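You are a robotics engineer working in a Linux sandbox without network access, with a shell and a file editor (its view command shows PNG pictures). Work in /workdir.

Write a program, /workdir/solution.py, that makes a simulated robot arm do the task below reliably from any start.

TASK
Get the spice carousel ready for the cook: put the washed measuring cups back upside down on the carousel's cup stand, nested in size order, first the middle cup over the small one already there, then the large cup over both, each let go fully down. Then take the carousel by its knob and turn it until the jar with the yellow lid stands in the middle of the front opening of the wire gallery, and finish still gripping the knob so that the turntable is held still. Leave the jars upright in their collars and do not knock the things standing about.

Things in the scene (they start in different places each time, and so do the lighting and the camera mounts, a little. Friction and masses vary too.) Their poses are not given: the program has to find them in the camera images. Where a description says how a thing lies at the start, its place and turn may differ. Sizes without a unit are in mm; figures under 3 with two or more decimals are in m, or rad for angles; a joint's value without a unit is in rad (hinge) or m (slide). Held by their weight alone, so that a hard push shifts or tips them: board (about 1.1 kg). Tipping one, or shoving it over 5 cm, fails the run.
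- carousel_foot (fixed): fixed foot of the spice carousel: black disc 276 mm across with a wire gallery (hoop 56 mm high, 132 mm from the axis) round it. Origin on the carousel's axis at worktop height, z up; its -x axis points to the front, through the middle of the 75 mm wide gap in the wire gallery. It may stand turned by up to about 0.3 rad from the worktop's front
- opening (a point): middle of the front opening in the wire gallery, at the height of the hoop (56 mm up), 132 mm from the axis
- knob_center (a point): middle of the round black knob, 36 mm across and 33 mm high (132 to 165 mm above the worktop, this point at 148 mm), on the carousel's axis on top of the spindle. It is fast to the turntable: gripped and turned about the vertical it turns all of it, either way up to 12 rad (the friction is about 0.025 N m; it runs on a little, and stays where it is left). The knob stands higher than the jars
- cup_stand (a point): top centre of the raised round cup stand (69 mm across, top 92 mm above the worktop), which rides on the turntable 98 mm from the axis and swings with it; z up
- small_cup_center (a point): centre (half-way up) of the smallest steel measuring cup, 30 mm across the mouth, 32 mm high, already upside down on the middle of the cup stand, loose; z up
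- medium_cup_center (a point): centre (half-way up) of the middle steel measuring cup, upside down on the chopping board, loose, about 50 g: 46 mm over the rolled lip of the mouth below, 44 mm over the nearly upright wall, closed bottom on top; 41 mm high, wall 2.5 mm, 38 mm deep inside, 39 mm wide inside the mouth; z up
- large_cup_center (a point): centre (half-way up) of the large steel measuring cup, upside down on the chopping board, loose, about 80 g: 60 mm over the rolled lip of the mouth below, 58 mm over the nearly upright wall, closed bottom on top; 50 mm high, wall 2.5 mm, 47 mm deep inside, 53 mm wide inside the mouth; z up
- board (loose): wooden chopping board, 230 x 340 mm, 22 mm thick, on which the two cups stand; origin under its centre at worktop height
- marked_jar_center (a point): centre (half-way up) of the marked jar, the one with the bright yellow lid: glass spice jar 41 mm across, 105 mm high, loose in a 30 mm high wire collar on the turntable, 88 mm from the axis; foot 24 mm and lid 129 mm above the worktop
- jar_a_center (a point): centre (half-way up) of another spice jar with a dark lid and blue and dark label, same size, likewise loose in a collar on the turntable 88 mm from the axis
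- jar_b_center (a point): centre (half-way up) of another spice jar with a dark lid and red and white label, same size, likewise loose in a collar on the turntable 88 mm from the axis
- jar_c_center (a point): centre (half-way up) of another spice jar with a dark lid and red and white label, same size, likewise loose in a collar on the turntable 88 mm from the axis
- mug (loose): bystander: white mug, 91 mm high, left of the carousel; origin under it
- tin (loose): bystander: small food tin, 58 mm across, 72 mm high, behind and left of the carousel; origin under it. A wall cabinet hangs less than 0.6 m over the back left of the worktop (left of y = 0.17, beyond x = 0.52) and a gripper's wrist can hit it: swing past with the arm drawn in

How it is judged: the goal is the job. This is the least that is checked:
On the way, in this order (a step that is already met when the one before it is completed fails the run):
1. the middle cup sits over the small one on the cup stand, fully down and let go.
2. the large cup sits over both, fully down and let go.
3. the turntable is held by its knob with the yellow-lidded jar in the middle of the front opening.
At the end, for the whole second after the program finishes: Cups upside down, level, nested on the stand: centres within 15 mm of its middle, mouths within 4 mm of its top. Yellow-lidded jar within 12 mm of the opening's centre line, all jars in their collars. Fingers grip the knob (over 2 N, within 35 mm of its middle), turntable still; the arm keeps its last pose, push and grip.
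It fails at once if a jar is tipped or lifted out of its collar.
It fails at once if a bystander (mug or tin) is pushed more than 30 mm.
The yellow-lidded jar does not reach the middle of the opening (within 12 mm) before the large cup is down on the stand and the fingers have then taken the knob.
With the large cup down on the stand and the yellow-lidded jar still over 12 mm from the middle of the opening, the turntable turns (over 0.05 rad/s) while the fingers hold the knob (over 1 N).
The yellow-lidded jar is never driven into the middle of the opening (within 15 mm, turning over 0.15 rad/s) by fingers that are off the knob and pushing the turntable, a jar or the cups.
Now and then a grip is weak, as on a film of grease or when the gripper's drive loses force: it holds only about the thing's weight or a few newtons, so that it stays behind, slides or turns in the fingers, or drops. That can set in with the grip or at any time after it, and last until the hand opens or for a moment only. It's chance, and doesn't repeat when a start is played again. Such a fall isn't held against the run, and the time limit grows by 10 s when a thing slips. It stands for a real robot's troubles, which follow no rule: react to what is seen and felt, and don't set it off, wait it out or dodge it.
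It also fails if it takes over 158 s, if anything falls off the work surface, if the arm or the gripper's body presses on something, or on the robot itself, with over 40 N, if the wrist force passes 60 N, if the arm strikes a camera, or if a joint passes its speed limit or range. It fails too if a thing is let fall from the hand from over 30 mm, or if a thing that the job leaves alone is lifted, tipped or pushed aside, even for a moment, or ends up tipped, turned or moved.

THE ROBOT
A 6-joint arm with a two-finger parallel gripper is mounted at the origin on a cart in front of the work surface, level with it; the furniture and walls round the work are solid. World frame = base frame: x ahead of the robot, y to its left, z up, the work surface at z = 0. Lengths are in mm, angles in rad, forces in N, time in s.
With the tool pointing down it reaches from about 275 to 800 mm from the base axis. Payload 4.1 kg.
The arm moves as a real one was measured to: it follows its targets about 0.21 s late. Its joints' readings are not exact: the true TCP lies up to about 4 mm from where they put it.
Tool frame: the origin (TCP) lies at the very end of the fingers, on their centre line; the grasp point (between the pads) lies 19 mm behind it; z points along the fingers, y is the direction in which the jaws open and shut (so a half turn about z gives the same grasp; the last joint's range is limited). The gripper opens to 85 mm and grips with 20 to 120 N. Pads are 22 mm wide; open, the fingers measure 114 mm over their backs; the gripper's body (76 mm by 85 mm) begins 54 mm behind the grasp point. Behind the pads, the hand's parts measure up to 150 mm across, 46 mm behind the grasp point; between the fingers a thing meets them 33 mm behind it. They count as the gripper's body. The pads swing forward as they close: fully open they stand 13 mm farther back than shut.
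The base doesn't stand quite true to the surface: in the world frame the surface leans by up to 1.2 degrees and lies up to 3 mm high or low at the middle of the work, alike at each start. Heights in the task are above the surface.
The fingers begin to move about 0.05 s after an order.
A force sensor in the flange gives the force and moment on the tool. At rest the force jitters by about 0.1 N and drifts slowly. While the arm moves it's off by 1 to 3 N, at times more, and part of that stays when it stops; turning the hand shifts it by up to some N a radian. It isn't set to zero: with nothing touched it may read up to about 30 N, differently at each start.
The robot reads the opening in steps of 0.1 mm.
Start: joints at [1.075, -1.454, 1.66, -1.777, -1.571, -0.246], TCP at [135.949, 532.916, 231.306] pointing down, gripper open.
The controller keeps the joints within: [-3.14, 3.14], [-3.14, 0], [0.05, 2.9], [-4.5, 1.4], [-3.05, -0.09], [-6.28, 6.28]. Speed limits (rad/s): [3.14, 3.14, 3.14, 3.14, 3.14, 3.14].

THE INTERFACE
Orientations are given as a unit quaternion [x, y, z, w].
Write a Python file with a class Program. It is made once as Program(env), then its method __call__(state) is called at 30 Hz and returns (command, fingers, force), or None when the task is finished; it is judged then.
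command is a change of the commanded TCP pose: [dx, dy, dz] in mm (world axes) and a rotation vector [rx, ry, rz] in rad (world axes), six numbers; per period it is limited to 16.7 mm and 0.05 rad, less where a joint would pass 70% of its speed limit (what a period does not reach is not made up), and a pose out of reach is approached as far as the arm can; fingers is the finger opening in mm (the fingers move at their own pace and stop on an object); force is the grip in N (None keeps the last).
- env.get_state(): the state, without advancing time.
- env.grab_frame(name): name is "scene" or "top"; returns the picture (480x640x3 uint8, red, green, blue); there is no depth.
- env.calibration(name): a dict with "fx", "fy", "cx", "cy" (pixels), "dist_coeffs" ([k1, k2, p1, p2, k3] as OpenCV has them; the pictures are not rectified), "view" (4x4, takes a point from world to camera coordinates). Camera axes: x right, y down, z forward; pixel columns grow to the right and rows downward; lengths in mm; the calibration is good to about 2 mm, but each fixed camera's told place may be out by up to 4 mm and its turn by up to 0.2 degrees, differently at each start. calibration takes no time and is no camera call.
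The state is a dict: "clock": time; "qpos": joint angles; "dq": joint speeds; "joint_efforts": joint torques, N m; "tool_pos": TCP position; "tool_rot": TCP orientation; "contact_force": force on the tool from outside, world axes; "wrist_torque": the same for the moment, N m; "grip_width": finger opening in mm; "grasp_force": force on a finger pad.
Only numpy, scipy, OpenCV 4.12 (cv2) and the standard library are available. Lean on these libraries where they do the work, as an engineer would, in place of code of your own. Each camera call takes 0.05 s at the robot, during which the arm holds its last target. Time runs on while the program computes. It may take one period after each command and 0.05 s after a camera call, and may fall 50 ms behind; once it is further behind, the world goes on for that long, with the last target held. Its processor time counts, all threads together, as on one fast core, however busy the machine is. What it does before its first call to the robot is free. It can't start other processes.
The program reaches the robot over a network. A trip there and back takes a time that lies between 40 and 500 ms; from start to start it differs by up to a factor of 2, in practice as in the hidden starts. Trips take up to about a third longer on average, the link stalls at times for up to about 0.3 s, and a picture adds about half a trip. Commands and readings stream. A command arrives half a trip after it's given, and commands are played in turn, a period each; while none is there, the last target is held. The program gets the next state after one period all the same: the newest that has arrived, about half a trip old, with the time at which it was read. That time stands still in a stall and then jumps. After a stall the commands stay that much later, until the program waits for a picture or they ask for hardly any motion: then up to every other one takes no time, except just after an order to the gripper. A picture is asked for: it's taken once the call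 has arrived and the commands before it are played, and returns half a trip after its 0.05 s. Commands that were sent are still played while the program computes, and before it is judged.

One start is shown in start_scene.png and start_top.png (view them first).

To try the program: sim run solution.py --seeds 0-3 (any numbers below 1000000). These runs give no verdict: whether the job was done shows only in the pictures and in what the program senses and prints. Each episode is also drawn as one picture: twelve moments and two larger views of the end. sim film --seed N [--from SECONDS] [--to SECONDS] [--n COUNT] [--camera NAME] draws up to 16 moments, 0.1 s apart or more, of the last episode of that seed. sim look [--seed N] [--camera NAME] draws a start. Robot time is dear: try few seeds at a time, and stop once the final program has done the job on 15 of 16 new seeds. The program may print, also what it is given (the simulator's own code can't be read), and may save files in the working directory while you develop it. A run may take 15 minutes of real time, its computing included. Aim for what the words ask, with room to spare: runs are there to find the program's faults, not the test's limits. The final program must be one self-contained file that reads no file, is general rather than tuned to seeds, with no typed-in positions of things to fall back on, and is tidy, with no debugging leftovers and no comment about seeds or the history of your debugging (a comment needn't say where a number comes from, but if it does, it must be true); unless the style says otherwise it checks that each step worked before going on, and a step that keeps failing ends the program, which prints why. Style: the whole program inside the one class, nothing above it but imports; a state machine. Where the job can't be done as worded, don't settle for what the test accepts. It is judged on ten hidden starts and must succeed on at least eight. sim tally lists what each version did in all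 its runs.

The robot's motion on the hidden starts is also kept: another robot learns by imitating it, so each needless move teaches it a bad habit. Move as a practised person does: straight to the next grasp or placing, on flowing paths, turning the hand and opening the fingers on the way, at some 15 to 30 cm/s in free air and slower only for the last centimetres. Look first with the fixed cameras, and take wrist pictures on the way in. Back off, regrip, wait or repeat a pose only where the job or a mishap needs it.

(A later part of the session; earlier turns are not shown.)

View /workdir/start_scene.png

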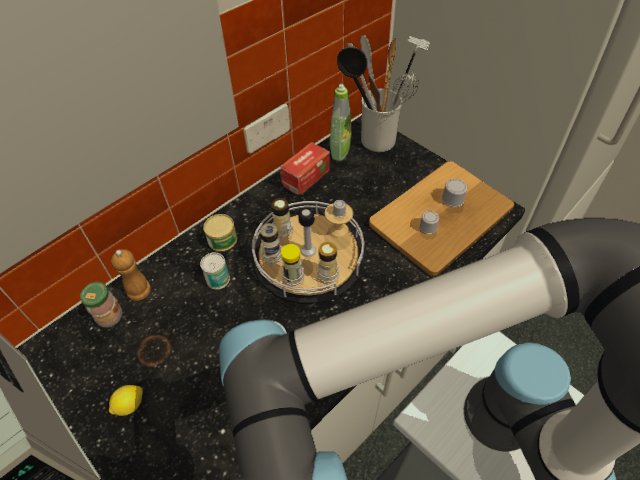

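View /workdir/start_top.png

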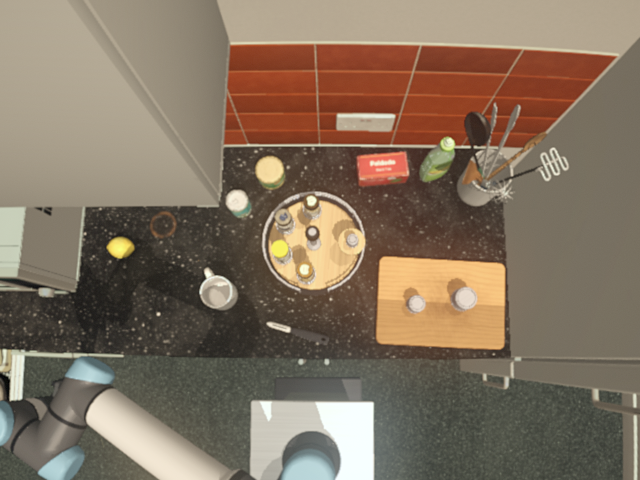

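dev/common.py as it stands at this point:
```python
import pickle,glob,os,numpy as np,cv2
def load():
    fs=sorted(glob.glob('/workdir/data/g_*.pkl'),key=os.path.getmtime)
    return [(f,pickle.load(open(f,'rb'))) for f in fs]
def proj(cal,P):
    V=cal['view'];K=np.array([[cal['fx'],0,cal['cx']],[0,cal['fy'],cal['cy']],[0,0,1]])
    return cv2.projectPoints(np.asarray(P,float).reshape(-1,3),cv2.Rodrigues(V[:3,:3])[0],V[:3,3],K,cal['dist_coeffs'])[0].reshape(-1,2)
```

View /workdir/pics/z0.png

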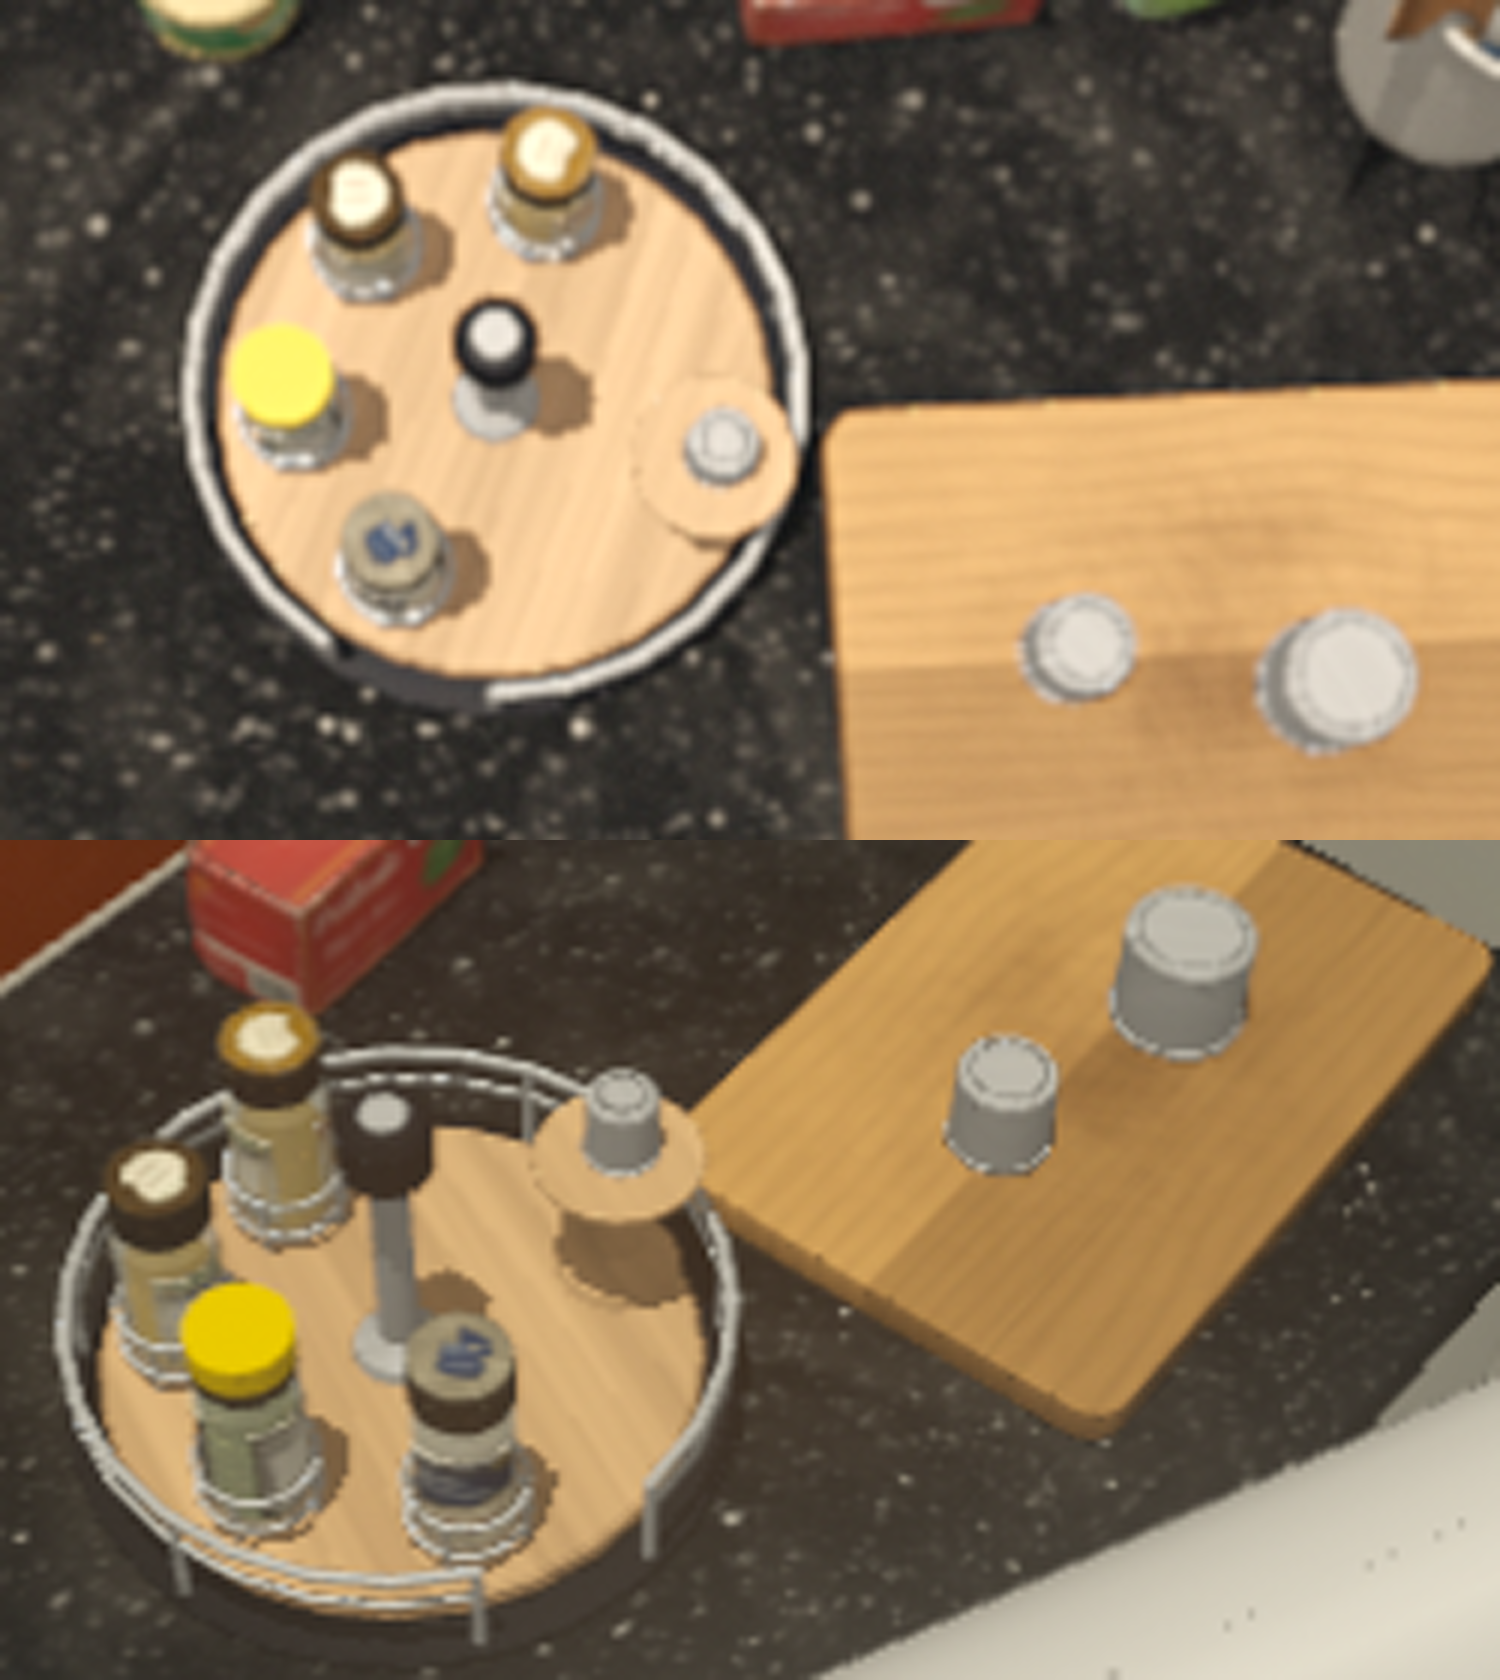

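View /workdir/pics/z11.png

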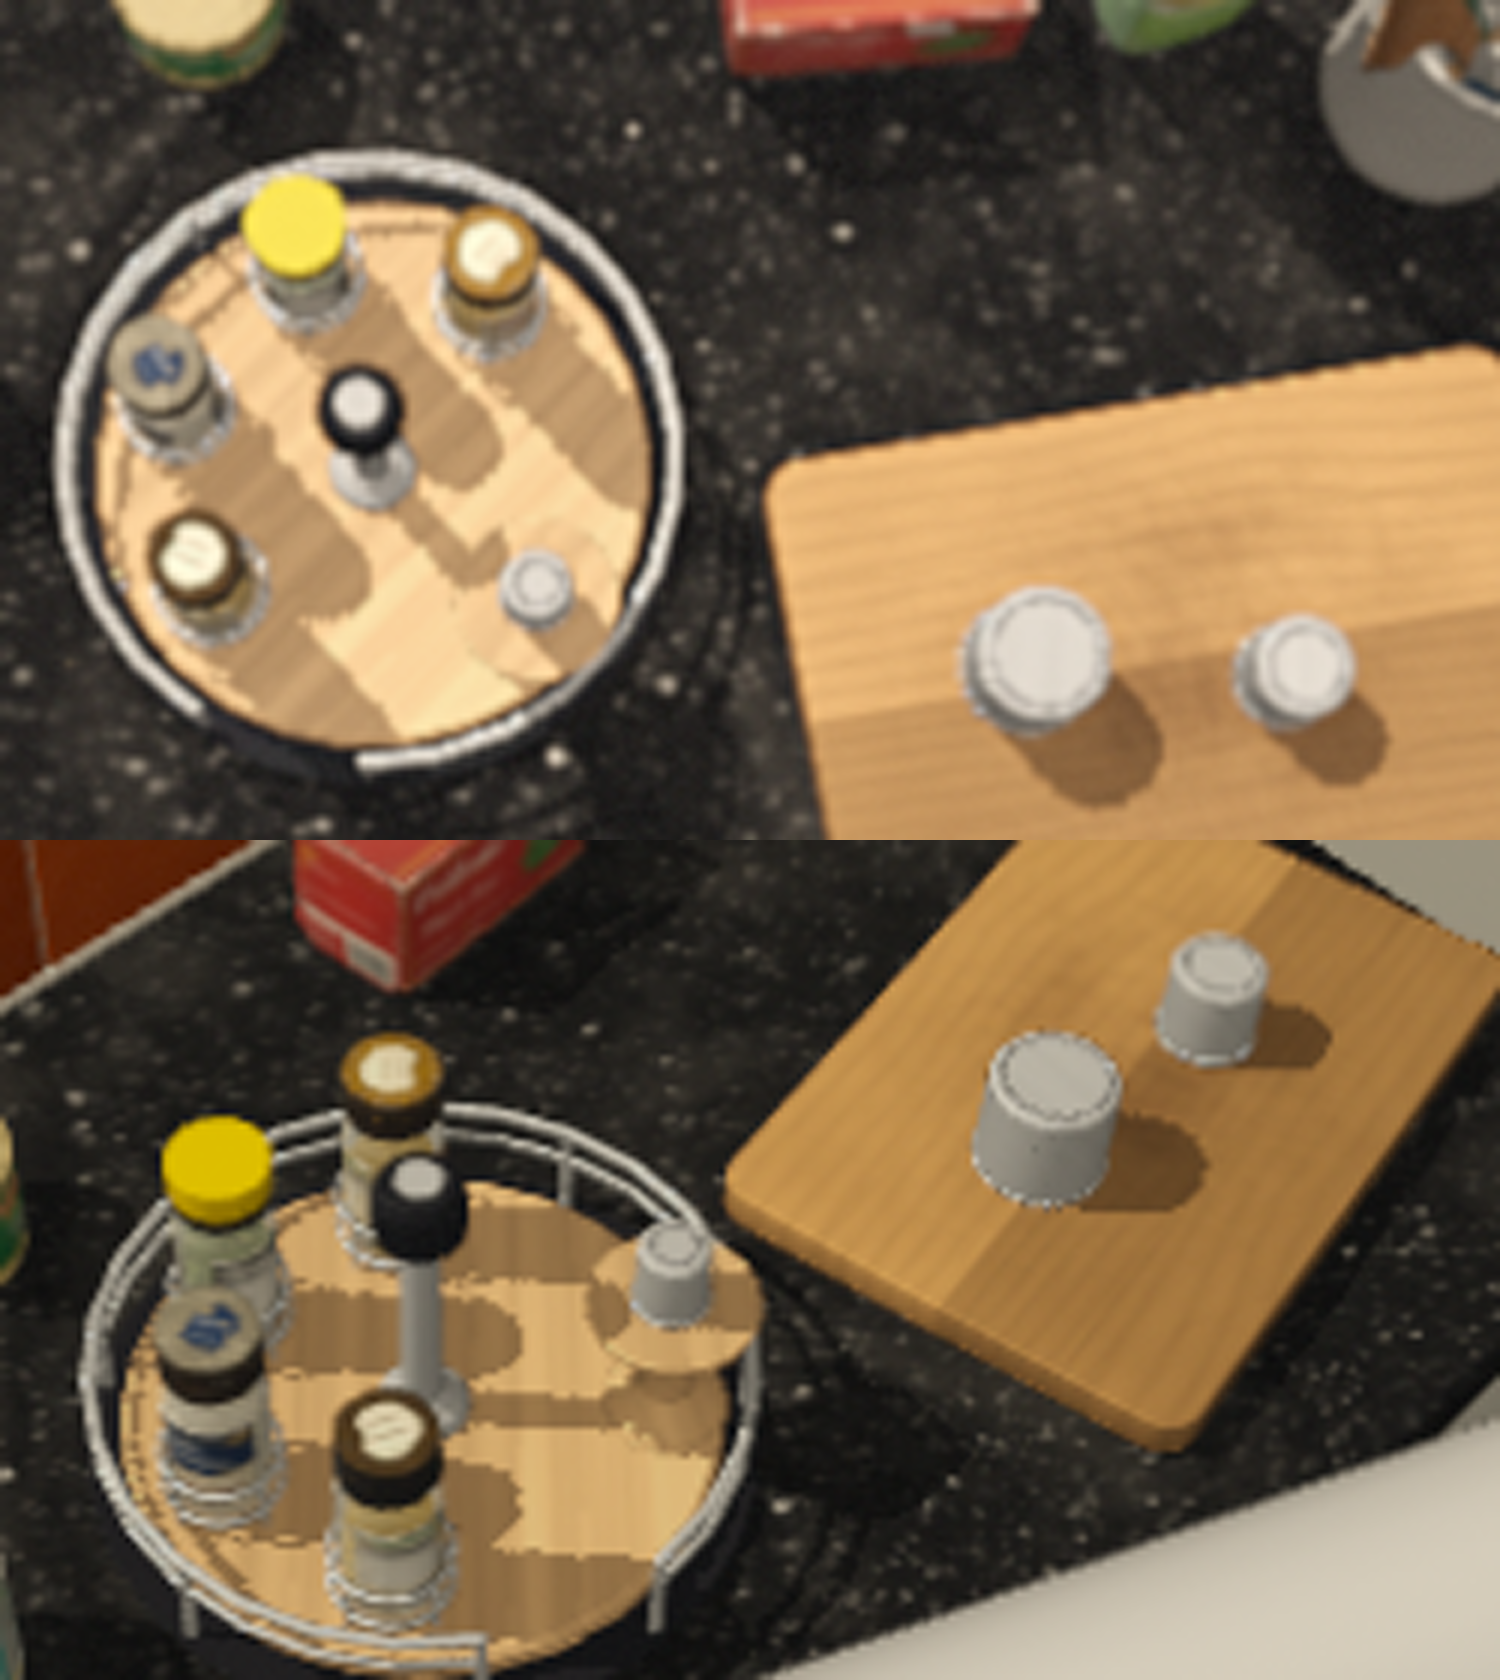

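```bash
cd /workdir/dev; cat > vis.py <<'E'
import cv2
import numpy as np
from scipy.ndimage import gaussian_filter1d, maximum_filter
from scipy.optimize import least_squares
from scipy.spatial.transform import Rotation


class Program:
    # Round things as stacks of (height over their foot, radius) circles, in mm.
    SHAPES = {
        "small": ((1, 15), (32, 13.5)),
        "medium": ((1, 23), (41, 21.5)),
        "large": ((1, 30), (50, 28.5)),
        "cap": ((0, 9.5),),
        "lid": ((-13, 20), (0, 20)),
    }
    BOARD_TOP, TABLE_TOP, STAND_TOP, LID_TOP, KNOB_TOP = 22.0, 24.0, 92.0, 129.0, 165.0
    HOOP_HEIGHT, HOOP_RADIUS, GAP_WIDTH = 56.0, 132.0, 75.0
    JAR_RADIUS, STAND_RADIUS = 88.0, 98.0
    CAMERAS = ("top", "scene")

    def __init__(self, env):
        self.env = env
        self.lens, self.view, self.maps = {}, {}, {}
        for cam in self.CAMERAS:
            c = env.calibration(cam)
            matrix = np.array([[c["fx"], 0, c["cx"]], [0, c["fy"], c["cy"]], [0, 0, 1.0]])
            self.lens[cam] = (matrix, np.asarray(c["dist_coeffs"], float))
            self.view[cam] = np.asarray(c["view"], float)
        self.surface = np.eye(4)

    # ------------------------------------------------------------------ vision
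    def photograph(self, *cams):
        for cam in cams:
            red, green, blue = cv2.split(self.env.grab_frame(cam).astype(np.float32))
            self.maps[cam] = {
                "steel": np.minimum(blue / (red + 1), 1) * np.minimum(blue / 80, 1),
                "bright": blue / 200,
                "yellow": (2 * green - red - blue) / 200,
            }

    def project(self, cam, points, view=None):
        view = self.view[cam] if view is None else view
        matrix, (k1, k2, _, _, k3) = self.lens[cam]
        p = np.asarray(points, float) @ view[:3, :3].T + view[:3, 3]
        p = p[..., :2] / p[..., 2:]
        r2 = (p * p).sum(-1, keepdims=True)
        return p * (1 + r2 * (k1 + r2 * (k2 + r2 * k3))) * np.diag(matrix)[:2] + matrix[:2, 2]

    def eye(self, cam):
        return np.linalg.inv(self.view[cam])[:3, 3]

    def unproject(self, cam, pixel, height):
        ray = np.append(cv2.undistortPoints(np.reshape(pixel, (1, 1, 2)), *self.lens[cam]), 1)
        ray, eye = ray @ self.view[cam][:3, :3], self.eye(cam)
        return eye + ray * (height - eye[2]) / ray[2]

    def sample(self, cam, feature, pixels):
        pixels = np.asarray(pixels, np.float32)
        flat = pixels.reshape(-1, pixels.shape[-2], 2)
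        values = cv2.remap(self.maps[cam][feature], flat, None, cv2.INTER_LINEAR, borderMode=cv2.BORDER_REPLICATE)
        return values.reshape(pixels.shape[:-1])

    @staticmethod
    def circle(centre, radius, angles):
        return centre + radius * np.stack([np.cos(angles), np.sin(angles), 0 * angles], -1)

    def outline(self, cam, shape, foot):
        """Silhouette of a round thing, as pixel offsets from its foot, and the outward normals."""
        angles = np.linspace(0, 2 * np.pi, 48, endpoint=False)
        rings = np.vstack([self.circle(foot + [0, 0, z], r, angles) for z, r in self.SHAPES[shape]])
        hull = cv2.convexHull((self.project(cam, rings) - self.project(cam, foot)).astype(np.float32))[:, 0]
        hull = np.vstack([hull, hull[:1]])
        run = np.append(0, np.cumsum(np.linalg.norm(np.diff(hull, axis=0), axis=1)))
        steps = np.linspace(0, run[-1], 48, endpoint=False)
        points = np.stack([np.interp(steps, run, h) for h in hull.T], -1)
        along = np.roll(points, -1, 0) - np.roll(points, 1, 0)
        return points, along[:, ::-1] * [1, -1] / np.linalg.norm(along, axis=1, keepdims=True)

    def contrast(self, cam, feature, outline, pixels, band=1.2):
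        """Mean step of a feature across an outline put at each of the pixels."""
        points, normals = outline
        edge = pixels[:, None] + points
        step = self.sample(cam, feature, edge - band * normals) - self.sample(cam, feature, edge + band * normals)
        return step.mean(1)

    def fit(self, cam, shape, feature, foot, reach=5.0):
        """Pixel of the foot of a thing seen within `reach` pixels of `foot`, and its contrast."""
        outline, best = self.outline(cam, shape, foot), self.project(cam, foot)
        for span, pitch in ((reach, 0.5), (0.5, 0.1)):
            steps = np.arange(-span, span + 1e-6, pitch)
            pixels = best + np.stack(np.meshgrid(steps, steps), -1).reshape(-1, 2)
            score = self.contrast(cam, feature, outline, pixels)
            best = pixels[score.argmax()]
        return best, score.max()

    def plan_view(self, cam, feature, height):
        x, y = np.meshgrid(np.arange(250, 800, 2.0), np.arange(-600, 400, 2.0), indexing="ij")
        grid = np.stack([x, y, np.full_like(x, height)], -1)
        return grid, self.sample(cam, feature, self.project(cam, grid))

    @staticmethod
    def ring_kernel(inner, outer):
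        steps = np.arange(-np.ceil(outer / 2), np.ceil(outer / 2) + 1) * 2
        radius = np.hypot(*np.meshgrid(steps, steps))
        kernel = ((radius >= inner) & (radius <= outer)).astype(np.float32)
        return kernel / kernel.sum()

    def find_hoop(self):
        grid, image = self.plan_view("top", "bright", self.HOOP_HEIGHT)
        r = self.HOOP_RADIUS
        score = (cv2.filter2D(image, -1, self.ring_kernel(r - 3, r + 3))
                 - cv2.filter2D(image, -1, self.ring_kernel(r + 7, r + 13)))
        return grid[np.unravel_index(score.argmax(), score.shape)], score.max()

    def find_on_circle(self, cams, shape, feature, centre, radius):
        angles = np.arange(0, 2 * np.pi, 0.02)
        feet = np.vstack([self.circle(centre, radius + d, angles) for d in (-4, 0, 4)])
        score = sum(self.contrast(c, feature, self.outline(c, shape, centre), self.project(c, feet), 2.0) for c in cams)
        return feet[score.argmax()]

    def find_cup(self, shape, height):
        radius, tall = self.SHAPES[shape][0][1], self.SHAPES[shape][1][0]
        grid, image = self.plan_view("top", "steel", height + tall / 2)
        blob = (cv2.filter2D(image, -1, self.ring_kernel(0, radius))
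                - cv2.filter2D(image, -1, self.ring_kernel(radius + 5, radius + 12)))
        peaks = np.argwhere((blob == maximum_filter(blob, 15)) & (blob > 0.15))
        feet = [grid[tuple(p)] - [0, 0, tall / 2] for p in peaks]
        scores = [min(self.fit(c, shape, "steel", f)[1] for c in self.CAMERAS) for f in feet]
        print(shape, np.sort(scores)[::-1][:4].round(2),len(feet))
        return feet[int(np.argmax(scores))]

    def find_gap(self, axis):
        angles = np.pi + np.arange(-0.9, 0.9, 0.005)
        centre = np.append(axis[:2], self.HOOP_HEIGHT)
        wire = np.max([self.sample("top", "bright", self.project("top", self.circle(centre, self.HOOP_RADIUS + d, angles)))
                       for d in (-1, 1, 3)], axis=0)
        half = int(np.arcsin(self.GAP_WIDTH / 2 / self.HOOP_RADIUS) / 0.005)
        kernel = np.concatenate([np.ones(12), -np.ones(12), np.zeros(2 * half - 23), -np.ones(12), np.ones(12)]) / 24
        score = np.correlate(wire, kernel, "valid")
        self.wire=wire
        return angles[score.argmax() + len(kernel) // 2], score.max()

    def adjust(self, feet, pixels):
        """Solve for the surface's lean, both cameras' errors and the things' places at once."""
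        def motion(v):
            m = np.eye(4)
            m[:3, :3], m[:3, 3] = cv2.Rodrigues(v[:3])[0], v[3:]
            return m
        middle = np.eye(4); middle[:2,3] = feet[:, :2].mean(0)
        spread = np.concatenate([[0.012, 0.012, 2.0], np.tile([0.0017] * 3 + [2.0] * 3, 2)])

        def unpack(v):
            e = v[:15] * spread
            surface = middle @ motion(np.array([e[0], e[1], 0, 0, 0, e[2]])) @ np.linalg.inv(middle)
            views = {c: motion(d) @ self.view[c] @ surface for c, d in zip(self.CAMERAS, e[3:].reshape(2, 6))}
            return surface, views, feet + np.pad(v[15:].reshape(-1, 2), ((0, 0), (0, 1)))

        def misfit(v):
            _, views, places = unpack(v)
            return np.concatenate([v[:15]] + [(self.project(c, places, views[c]) - pixels[c]).ravel() / 0.25 for c in self.CAMERAS])
        r = least_squares(misfit, np.zeros(15 + 2 * len(feet)), method="lm")
        self.res=r
        self.surface, self.view, places = unpack(r.x)
        return places

    def survey(self):
        self.photograph(*self.CAMERAS)
        hoop, s = self.find_hoop()
        on_axis = lambda z: np.append(hoop[:2], z)
        things = {
            "cap": ("bright", on_axis(self.KNOB_TOP)),
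            "lid": ("yellow", self.find_on_circle(self.CAMERAS, "lid", "yellow", on_axis(self.LID_TOP), self.JAR_RADIUS)),
            "small": ("steel", self.find_on_circle(self.CAMERAS, "small", "steel", on_axis(self.STAND_TOP), self.STAND_RADIUS)),
            "medium": ("steel", self.find_cup("medium", self.BOARD_TOP)),
            "large": ("steel", self.find_cup("large", self.BOARD_TOP)),
        }
        fits = {c: [self.fit(c, n, *t, 7) for n, t in things.items()] for c in self.CAMERAS}
        print('hoop',round(s,2),{c:np.round([f[1] for f in fits[c]],2) for c in fits})
        places = self.adjust(np.array([t[1] for t in things.values()]), {c: np.array([f[0] for f in fits[c]]) for c in fits})
        self.place = dict(zip(things, places))
        self.gap, s = self.find_gap(self.place["cap"])
        self.fits=fits
        print('gap',self.gap-np.pi,s)
E
cat > tv.py <<'E'
from common import *
import time,sys
from vis import Program
np.set_printoptions(precision=2,suppress=True,linewidth=200)
class Env:
    def __init__(s,d): s.d=d
    def calibration(s,c): return s.d[c+'_cal']
    def grab_frame(s,c): return s.d[c][0]
T=[];R=[]
for i,(f,d) in enumerate(load()):
    p=Program(Env(d)); t=time.process_time(); p.survey(); t=time.process_time()-t
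    P=p.place; a=P['cap']
    print(i,'t %.2f'%t,{k:v[:2].round(1) for k,v in P.items()},'rad %.1f %.1f'%(np.linalg.norm((P['lid']-a)[:2]),np.linalg.norm((P['small']-a)[:2])),'n',p.surface[:2,2]*57.3,'x',p.res.x[:15],'cost %.1f'%p.res.cost); R.append(np.r_[p.res.fun])
    row=[]
    for c,(x0,y0,w,h) in (('top',(230,180,260,150)),('scene',(230,155,260,150))):
        k=3;im=cv2.resize(d[c][0][y0:y0+h,x0:x0+w,::-1],None,fx=k,fy=k,interpolation=cv2.INTER_CUBIC)
        def dot(q,col=(0,0,255)):
            q=(q-[x0,y0]+.5)*k-.5; cv2.circle(im,tuple(np.round(q).astype(int)),0 if col[2] else 2,col,-1)
        for n,v in P.items():
            for q in p.outline(c,n,v)[0]+p.project(c,v): dot(q)
        for q in p.project(c,p.circle(np.r_[a[:2],56],132,p.gap+np.array([-.288,0,.288]))): dot(q,(0,255,0))
        for q in p.project(c,p.circle(np.r_[a[:2],56],132,np.arange(0,6.28,.1))): dot(q)
        row.append(im)
    T.append(np.hstack(row))
print(np.mean(R,0));print(np.std(R,0))
for j in range(0,len(T),4): cv2.imwrite('/workdir/pics/v%d.png'%(j//4),np.vstack(T[j:j+4]))
E
python3 tv.py
```

View /workdir/pics/v2.png

```text
medium [0.36 0.16 0.16 0.16] 22
large [0.37 0.28 0.17 0.15] 10
hoop 0.59 {'top': array([0.72, 0.55, 0.26, 0.36, 0.37], dtype=float32), 'scene': array([0.57, 0.59, 0.33, 0.45, 0.47], dtype=float32)}
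gap -0.2899999999999996 0.40869240959485376
0 t 1.15 {'cap': array([559.2,  -8.4]), 'lid': array([550.3,  78.7]), 'small': array([ 523.8, -102.5]), 'medium': array([ 447. , -260.4]), 'large': array([ 432.2, -371.7])} rad 87.5 100.5 n [-0.33 -1.31] x [ 1.9  -0.48 -0.38  1.12  0.09 -0.15 -0.15 -1.04 -0.48 -1.36  0.48  0.35  0.81  1.06  0.47] cost 7.0
medium [0.4  0.19 0.17 0.16] 15
large [0.41 0.27 0.17 0.17] 13
hoop 0.51 {'top': array([0.63, 0.5 , 0.29, 0.4 , 0.41], dtype=float32), 'scene': array([0.61, 0.68, 0.39, 0.4 , 0.46], dtype=float32)}
gap 0.2700000000000009 0.41953289384643233
1 t 0.71 {'cap': array([555. ,  59.5]), 'lid': array([597.1, 136.7]), 'small': array([552.1, -38.6]), 'medium': array([ 509.7, -366.1]), 'large': array([ 494.3, -275.3])} rad 88.0 98.1 n [-0.35 -1.38] x [ 2.   -0.52 -0.   -0.39 -0.14  0.37 -0.3   0.25 -0.84 -0.27 -0.65 -0.03 -0.04  0.13  0.92] cost 5.0
medium [0.38 0.23 0.17 0.17] 28
large [0.4  0.26 0.18 0.15] 17
hoop 0.59 {'top': array([0.67, 0.56, 0.26, 0.38, 0.4 ], dtype=float32), 'scene': array([0.61, 0.67, 0.38, 0.48, 0.52], dtype=float32)}
gap -0.13999999999999924 0.4194944190482298
2 t 0.69 {'cap': array([565.1,  -5.1]), 'lid': array([625.5,  59.4]), 'small': array([ 537.3, -100. ]), 'medium': array([ 498.8, -387.5]), 'large': array([ 459.7, -275.4])} rad 88.4 98.9 n [-0.46 -1.3 ] x [ 1.89 -0.67 -0.71  0.65  0.75  0.16  0.34 -0.7  -0.84 -1.78 -0.53  0.22  0.11  1.54  0.89] cost 8.0
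medium [0.36 0.17 0.16 0.16] 23
large [0.37 0.22 0.19 0.16] 9
hoop 0.55 {'top': array([0.59, 0.53, 0.23, 0.36, 0.37], dtype=float32), 'scene': array([0.59, 0.65, 0.32, 0.43, 0.48], dtype=float32)}
gap 0.05000000000000071 0.2933974489569664
3 t 0.44 {'cap': array([569.9, -15.4]), 'lid': array([654.8, -38.1]), 'small': array([ 532.5, -106. ]), 'medium': array([ 466.2, -293. ]), 'large': array([ 450.8, -396.5])} rad 87.9 97.9 n [-0.75 -0.81] x [ 1.17 -1.09 -0.21 -0.18  0.62 -0.09  0.4   0.08 -0.21 -0.47 -0.67  0.33 -0.38  0.4   0.19] cost 3.3
medium [0.37 0.18 0.18 0.17] 25
large [0.38 0.33 0.18 0.17] 15
hoop 0.57 {'top': array([0.72, 0.56, 0.21, 0.37, 0.38], dtype=float32), 'scene': array([0.6 , 0.7 , 0.25, 0.41, 0.41], dtype=float32)}
gap -0.24499999999999922 0.42693643892804783
4 t 0.67 {'cap': array([547.8, -13.7]), 'lid': array([488.1,  49.4]), 'small': array([487.3, -90. ]), 'medium': array([ 487.7, -287.5]), 'large': array([ 477.5, -382.4])} rad 86.9 97.4 n [ 0.01 -0.98] x [ 1.42  0.02  0.03 -0.42  0.15  0.4  -0.07  0.26 -0.54 -0.2  -0.73 -0.13 -0.2   0.05  0.54] cost 6.3
medium [0.36 0.2  0.19 0.19] 30
large [0.38 0.35 0.17 0.13] 18
hoop 0.56 {'top': array([0.69, 0.53, 0.21, 0.36, 0.38], dtype=float32), 'scene': array([0.63, 0.69, 0.25, 0.41, 0.41], dtype=float32)}
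gap -0.12999999999999945 0.44946268573403353
5 t 0.74 {'cap': array([572.8, -23. ]), 'lid': array([511.1,  38.2]), 'small': array([ 516. , -100.9]), 'medium': array([ 480.4, -405.5]), 'large': array([ 479.8, -288.9])} rad 86.9 96.4 n [ 0.23 -0.9 ] x [ 1.31  0.33 -0.05 -0.5   0.3   0.17  0.2   0.43 -0.32 -0.22 -0.7  -0.04 -0.48  0.03  0.36] cost 5.5
medium [0.37 0.21 0.18 0.18] 28
large [0.38 0.24 0.17 0.16] 14
hoop 0.56 {'top': array([0.69, 0.46, 0.23, 0.37, 0.38], dtype=float32), 'scene': array([0.68, 0.69, 0.27, 0.45, 0.46], dtype=float32)}
gap -0.07499999999999929 0.3638966878255208
6 t 0.59 {'cap': array([569.2,  15.1]), 'lid': array([563.3, 103.4]), 'small': array([532.5, -74.4]), 'medium': array([ 417., -257.]), 'large': array([ 407.5, -364.9])} rad 88.5 96.8 n [-0.39 -1.31] x [ 1.91 -0.56 -0.11 -0.28  0.29 -0.18  0.2   0.26 -0.37 -0.44 -0.49  0.32 -0.37  0.22  0.37] cost 4.5
medium [0.29 0.18 0.18 0.17] 32
large [0.35 0.22 0.17 0.13] 14
hoop 0.54 {'top': array([0.63, 0.58, 0.24, 0.36, 0.36], dtype=float32), 'scene': array([0.59, 0.73, 0.27, 0.29, 0.35], dtype=float32)}
gap -0.15999999999999925 0.3135835751891136
7 t 0.62 {'cap': array([561.7,  10.1]), 'lid': array([649.3,   4.8]), 'small': array([544. , -86.5]), 'medium': array([ 456.2, -376. ]), 'large': array([ 470.7, -268.7])} rad 87.8 98.2 n [-0.84 -1.14] x [ 1.65 -1.22 -0.33  0.86  0.33 -0.35  0.15 -0.73 -0.24 -1.11  0.24  0.53  0.37  0.89  0.13] cost 6.3
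medium [0.41 0.22 0.21 0.19] 33
large [0.45 0.3  0.16 0.15] 18
hoop 0.64 {'top': array([0.75, 0.5 , 0.23, 0.41, 0.45], dtype=float32), 'scene': array([0.67, 0.65, 0.29, 0.43, 0.46], dtype=float32)}
gap 0.17500000000000115 0.5196004038055737
8 t 0.61 {'cap': array([567. ,  34.6]), 'lid': array([482.7,  57.3]), 'small': array([553.6, -61.8]), 'medium': array([ 514.3, -255. ]), 'large': array([ 485.8, -361.1])} rad 87.2 97.3 n [ 0.32 -1.14] x [ 1.66  0.46  0.11 -0.6   0.26 -0.14  0.1   0.57 -0.43 -0.16 -0.6   0.22 -0.51 -0.18  0.42] cost 3.9
medium [0.39 0.21 0.21 0.2 ] 40
large [0.41 0.33 0.18 0.17] 26
hoop 0.56 {'top': array([0.69, 0.5 , 0.26, 0.39, 0.41], dtype=float32), 'scene': array([0.62, 0.73, 0.38, 0.49, 0.48], dtype=float32)}
gap 0.17000000000000082 0.4180741272866726
9 t 0.64 {'cap': array([583.1, -11.4]), 'lid': array([496.1, -17.7]), 'small': array([ 603.6, -108.4]), 'medium': array([ 474.5, -249.8]), 'large': array([ 485.2, -362. ])} rad 87.2 99.2 n [ 0.26 -1.2 ] x [ 1.75  0.37 -0.41  0.85  0.29  0.01 -0.01 -0.79 -0.58 -1.47  0.18  0.17  0.51  1.08  0.56] cost 6.1
medium [0.36 0.17 0.17 0.17] 14
large [0.4  0.19 0.18 0.17] 13
hoop 0.49 {'top': array([0.62, 0.51, 0.25, 0.36, 0.4 ], dtype=float32), 'scene': array([0.54, 0.59, 0.38, 0.44, 0.46], dtype=float32)}
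gap -0.20999999999999952 0.3938043105105558
10 t 0.52 {'cap': array([557.5, -24.1]), 'lid': array([476.1,   6.2]), 'small': array([ 537. , -119.1]), 'medium': array([ 490.9, -269.7]), 'large': array([ 482.7, -389. ])} rad 86.9 97.2 n [ 0.27 -1.26] x [ 1.84  0.39 -0.11  0.16  0.24 -0.09  0.07 -0.11 -0.32 -0.72 -0.2   0.23 -0.02  0.36  0.29] cost 3.1
medium [0.41 0.2  0.18 0.18] 19
large [0.4  0.29 0.2  0.18] 15
hoop 0.59 {'top': array([0.71, 0.52, 0.29, 0.41, 0.4 ], dtype=float32), 'scene': array([0.58, 0.59, 0.33, 0.57, 0.56], dtype=float32)}
gap -0.2949999999999995 0.45919044874608517
11 t 0.53 {'cap': array([537.1,  35.2]), 'lid': array([619.4,  65.3]), 'small': array([471.7, -36.1]), 'medium': array([ 449. , -363.7]), 'large': array([ 452.3, -250.9])} rad 87.7 96.7 n [-0.56 -0.96] x [ 1.4  -0.82 -0.1  -0.11  0.4   0.02  0.15  0.01 -0.34 -0.45 -0.57  0.23 -0.17  0.31  0.3 ] cost 2.7
medium [0.41 0.2  0.18 0.17] 25
large [0.41 0.22 0.18 0.15] 11
hoop 0.63 {'top': array([0.76, 0.59, 0.32, 0.41, 0.41], dtype=float32), 'scene': array([0.55, 0.67, 0.3 , 0.46, 0.42], dtype=float32)}
gap -0.20499999999999918 0.3974241018295288
12 t 0.48 {'cap': array([558.8,  38.8]), 'lid': array([634.9,  -6.3]), 'small': array([497.9, -39.5]), 'medium': array([ 529.4, -340.8]), 'large': array([ 535.1, -235.1])} rad 88.5 99.2 n [-0.99 -0.89] x [ 1.29 -1.43  0.18  0.27 -0.13  0.1  -0.29 -0.27 -0.1  -0.04 -0.03  0.16  0.38 -0.06  0.01] cost 5.4
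medium [0.37 0.17 0.17 0.17] 17
large [0.35 0.23 0.17 0.17] 10
hoop 0.55 {'top': array([0.63, 0.51, 0.26, 0.37, 0.35], dtype=float32), 'scene': array([0.6 , 0.62, 0.33, 0.52, 0.49], dtype=float32)}
gap -0.14499999999999957 0.3395292187730471
13 t 0.44 {'cap': array([557.4,  37.5]), 'lid': array([638.4,  72.4]), 'small': array([496.2, -37.7]), 'medium': array([ 434.7, -269.5]), 'large': array([ 463.8, -395.6])} rad 88.1 97.0 n [-0.58 -1.02] x [ 1.48 -0.84 -0.22  0.53  0.03 -0.15 -0.06 -0.52 -0.17 -0.65  0.16  0.32  0.38  0.53  0.17] cost 3.1
[ 1.62 -0.43 -0.17  0.14  0.25  0.01  0.05 -0.16 -0.41 -0.67 -0.29  0.21  0.03  0.45  0.4  -0.07 -0.01  0.58 -0.32 -0.08  0.72 -0.3  -0.15 -0.19 -0.2   0.05 -0.05 -0.16  0.73 -0.42 -0.67  0.33 -0.17
  0.28 -0.03]
[0.26 0.62 0.23 0.55 0.24 0.21 0.2  0.49 0.22 0.53 0.4  0.17 0.39 0.49 0.25 0.23 0.18 0.28 0.27 0.28 0.35 0.16 0.21 0.14 0.19 0.2  0.23 0.26 0.28 0.2  0.47 0.19 0.23 0.14 0.25]
```

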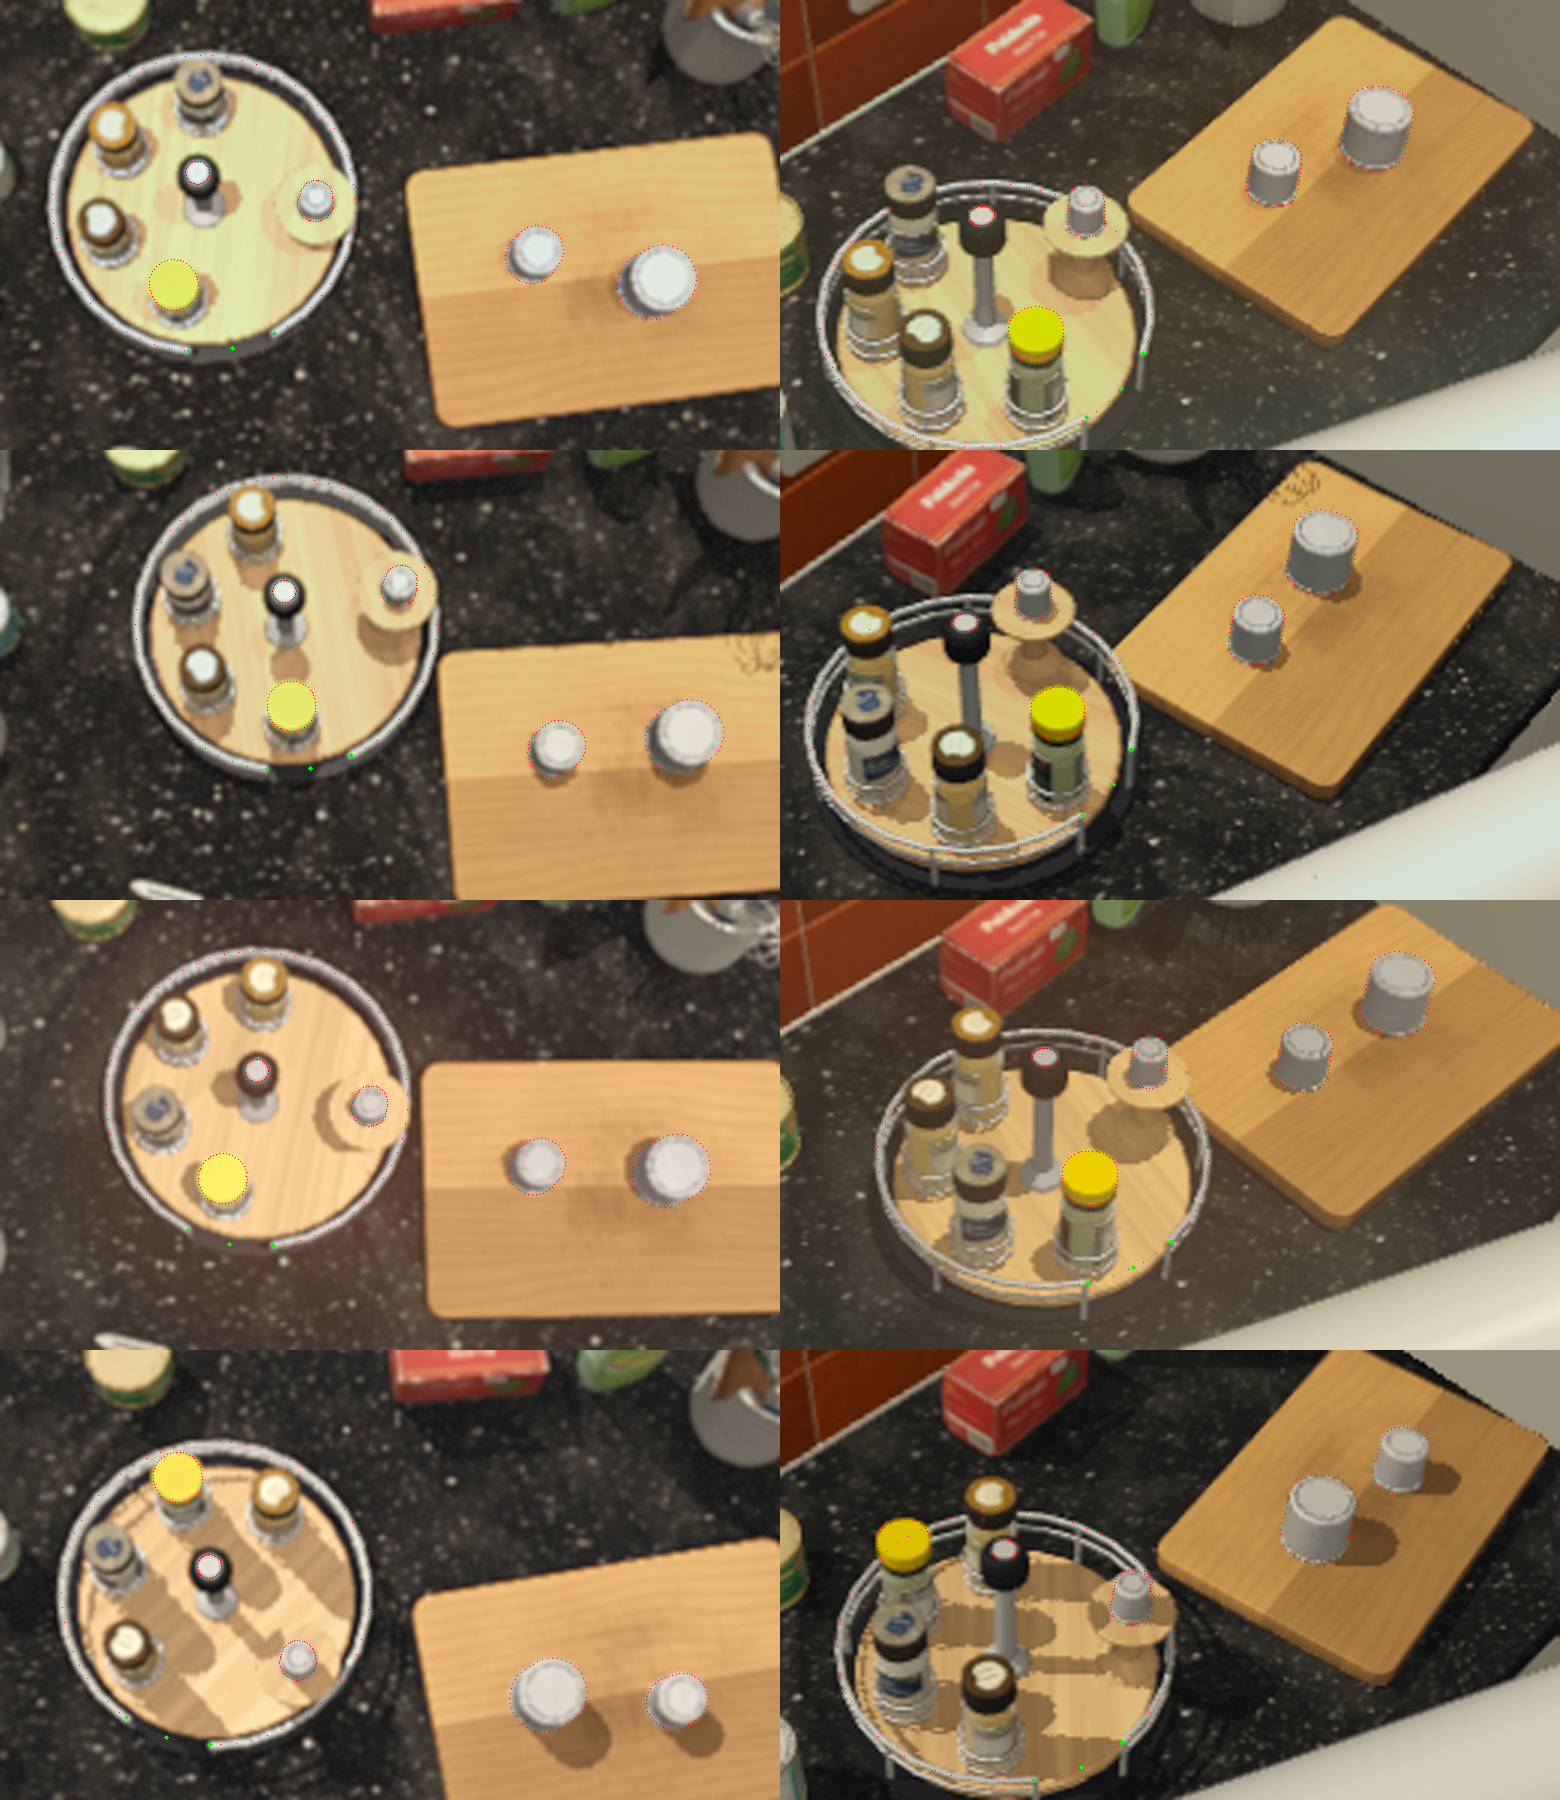

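```bash
cd /workdir/dev; python3 - <<'E'
s=open('vis.py').read()
s=s.replace("from scipy.ndimage import gaussian_filter1d, maximum_filter","from scipy.interpolate import BSpline\nfrom scipy.ndimage import maximum_filter")
s=s.replace("        self.surface = np.eye(4)\n","        self.surface = np.eye(4)\n        cv2.setNumThreads(1)\n        self.run=None\n        self.fingers,self.grip=85.0,20.0\n")
s+='''
    DT = 1/30
    def __call__(self, state):
        self.state = state
        if self.run is None: self.run=self.script()
        return next(self.run, None)

    def tcp(self):
        return (self.state["tool_pos"] - self.surface[:3, 3]) @ self.surface[:3, :3]

    def step(self, pos=None, yaw=None):
        pos = self.pos if pos is None else np.array(pos)
        self.yaw = self.yaw if yaw is None else yaw
        self.tilt *= 0.9
        rot = Rotation.from_matrix(self.surface[:3, :3]) * Rotation.from_rotvec(self.tilt) * Rotation.from_euler("xz", [np.pi, self.yaw + np.pi / 2])
        command = np.append(self.surface[:3, :3] @ (pos - self.pos), (rot * self.rot.inv()).as_rotvec())
        self.pos, self.rot = pos, rot
        return command, self.fingers, self.grip

    def wait(self, seconds):
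        for _ in range(round(seconds / self.DT)):
            yield self.step()

    def travel(self, points, yaw=None, speed=280.0, accel=600.0):
        points = np.vstack([self.pos, points])
        k = min(3, len(points) - 1)
        knots = np.concatenate([np.zeros(k), np.linspace(0, 1, len(points) - k + 1), np.ones(k)])
        path = BSpline(knots, points, k)(np.linspace(0, 1, 200))
        legs = np.diff(path, axis=0)
        ds = np.linalg.norm(legs, axis=1) + 1e-9
        run = np.append(0, np.cumsum(ds))
        bend = np.linalg.norm(np.diff(legs / ds[:, None], axis=0), axis=1) / ds[1:]
        cap = np.concatenate([[0], np.minimum(speed ** 2, 1.5 * accel / (bend + 1e-9)), [0]])
        v = np.sqrt((cap + 2 * accel * np.abs(run[:, None] - run)).min(1))
        times = np.append(0, np.cumsum(2 * ds / (v[1:] + v[:-1])))
        start, turn = self.yaw, 0 if yaw is None else yaw - self.yaw
        count = int(np.ceil(max(times[-1], 1.5 * abs(turn) / 1.4) / self.DT))
        for u in np.arange(1, count + 1) / count:
            yield self.step([np.interp(u * times[-1], times, c) for c in path.T], start + turn * u * u * (3 - 2 * u))

    def script(self):
        self.survey()
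        self.pos = self.tcp()
        self.rot = Rotation.from_quat(self.state["tool_rot"])
        local = Rotation.from_matrix(self.surface[:3, :3]).inv() * self.rot
        jaw = local.apply([0, 1, 0])
        self.yaw = np.arctan2(jaw[1], jaw[0])
        self.tilt = (local * Rotation.from_euler("xz", [np.pi, self.yaw + np.pi / 2]).inv()).as_rotvec()
        up = np.array([0, 0, 1.0])
        stand = self.place["small"]
        sight = stand - self.eye("scene")
        yaw = np.arctan2(sight[1], sight[0]) - np.pi / 2
        for name, under, h, w in (("medium", 32, 10, 44), ("large", 41, 14, 58)):
            self.phase='go'+name
            g = self.place[name] + h * up
            self.fingers = min(85, w + 26)
            if name == "medium":
                yield from self.travel([[340, 370, 240], [450, 50, 250], g + 190 * up, g + 80 * up, g], yaw)
            else:
                yield from self.travel([self.pos + 50 * up, self.pos + 100 * up, g + 150 * up, g + 70 * up, g], yaw)
            yield from self.wait(0.15)
            self.phase='close'
            self.fingers = 0
            yield from self.wait(0.5)
            self.photograph("scene")
            yield from self.wait(0.2)
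            hover = stand + (under + 25 + h) * up
            self.phase='carry'
            yield from self.travel([g + 140 * up, hover + 30 * up, hover])
            yield from self.wait(0.3)
            self.photograph("scene","top")
            self.phase='down'
            yield from self.wait(0.2)
            f0 = self.state["contact_force"].copy()
            yield from self.travel([stand + (under + 4 + h) * up])
            while self.pos[2] > stand[2] + h - 4 and self.state["contact_force"][2] - f0[2] < 4:
                yield self.step(self.pos - 8 * self.DT * up)
            yield from self.wait(0.7)
            self.phase='open'
            self.fingers = w + 22
            yield from self.wait(0.4)
        self.phase='toknob'
        g = self.place["cap"] - 27 * up
        turn = (self.gap - np.arctan2(*(self.place["lid"] - g)[1::-1]) + np.pi) % (2 * np.pi) - np.pi
        yield from self.travel([self.pos + 60 * up, self.pos + 105 * up, g + 75 * up, g + 40 * up, g], yaw - np.sign(turn) * np.pi / 2)
        yield from self.wait(0.7)
        self.phase='knob'
        self.fingers = 0
        yield from self.wait(1.5)
        self.photograph("scene")
        self.phase='turn'
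        y0 = self.yaw
        n = int(abs(turn) / 0.6 * 30) + 10
        for u in np.arange(1, n + 1) / n:
            yield self.step(yaw=y0 + turn * u * u * (3 - 2 * u))
        yield from self.wait(0.5)
        self.photograph("scene","top")
'''
open('v1.py','w').write(s)
E
cat > wrap.txt <<'E'

import pickle as _p
_Base=Program
class _Env:
    def __init__(s,env,o): s.e=env; s.o=o
    def calibration(s,c): return s.e.calibration(c)
    def get_state(s): return s.e.get_state()
    def grab_frame(s,c):
        im=s.e.grab_frame(c); o=s.o
        o._pics.append(dict(cam=c,im=im,st=s.e.get_state(),phase=getattr(o,'phase',''),pos=getattr(o,'pos',None),yaw=getattr(o,'yaw',None),cup=getattr(o,'cup',None),place=dict(getattr(o,'place',{}))))
        return im
class Program(_Base):
    def __init__(s,env):
        s._pics=[]; s._log=[]; s._cal={c:env.calibration(c) for c in ('top','scene')}
        _Base.__init__(s,_Env(env,s))
        s._key='%.3f'%s._cal['top']['view'][0][3]; print('KEY',s._key)
    def _dump(s):
        _p.dump(dict(pics=s._pics,log=s._log,cal=s._cal,view=s.view,surface=s.surface,place=getattr(s,'place',None),gap=getattr(s,'gap',None)),open('/workdir/data/r_%s.pkl'%s._key,'wb'))
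    def __call__(s,st):
        try: r=_Base.__call__(s,st)
        except Exception:
            s._dump(); raise
        if r is not None: s._log.append(dict(st=st,pos=s.pos.copy(),yaw=s.yaw,phase=s.phase,fing=r[1]))
        if r is None or (len(s._log)%150==0): s._dump()
        return r
E
cat > plot.py <<'E'
import pickle,sys,numpy as np,cv2
d=pickle.load(open('/workdir/data/r_%s.pkl'%sys.argv[1],'rb'))
ph=sys.argv[2].split(','); k=int(sys.argv[3]) if len(sys.argv)>3 else 3
np.set_printoptions(precision=1,suppress=True,linewidth=200,floatmode='fixed')
S=d['surface'];f0=d['log'][0]['st']['contact_force'];t0=d['log'][0]['st']['wrist_torque']
for i,l in enumerate(d['log']):
    st=l['st']
    if (l['phase'] in ph or ph==['all']) and i%k==0:
        print('%5.2f %-8s'%(st['clock'],l['phase']),l['pos'],(st['tool_pos']-S[:3,3])@S[:3,:3]-l['pos'],'yaw %.2f q6 %.2f'%(l['yaw'],st['qpos'][5]),'F',st['contact_force']-f0,'Mz %.2f'%(st['wrist_torque']-t0)[2],'w %.1f/%.0f g %.1f'%(st['grip_width'],l['fing'],st['grasp_force']))
E
cd ..; cat dev/v1.py dev/wrap.txt > dev/dbg.py; sim run dev/dbg.py --seeds 0
```

```text
seed 0: ran (40.58 s, 0.42 s of it while the program computed)
  peaks (forces smoothed over 0.04 s; joint_speed as a share of its limit): {'wrist_N': 53.64, 'joint_speed': 0.54}
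  printed:
    KEY -14.495
    medium [0.36 0.16 0.16 0.16] 22
    large [0.37 0.28 0.17 0.15] 10
    hoop 0.59 {'top': array([0.72, 0.55, 0.26, 0.36, 0.37], dtype=float32), 'scene': array([0.57, 0.59, 0.33, 0.45, 0.47], dtype=float32)}
    gap -0.2899999999999996 0.40869240959485376
seed 0 drawn, picture: /workdir/pics/film_15_0.png
1 run
```

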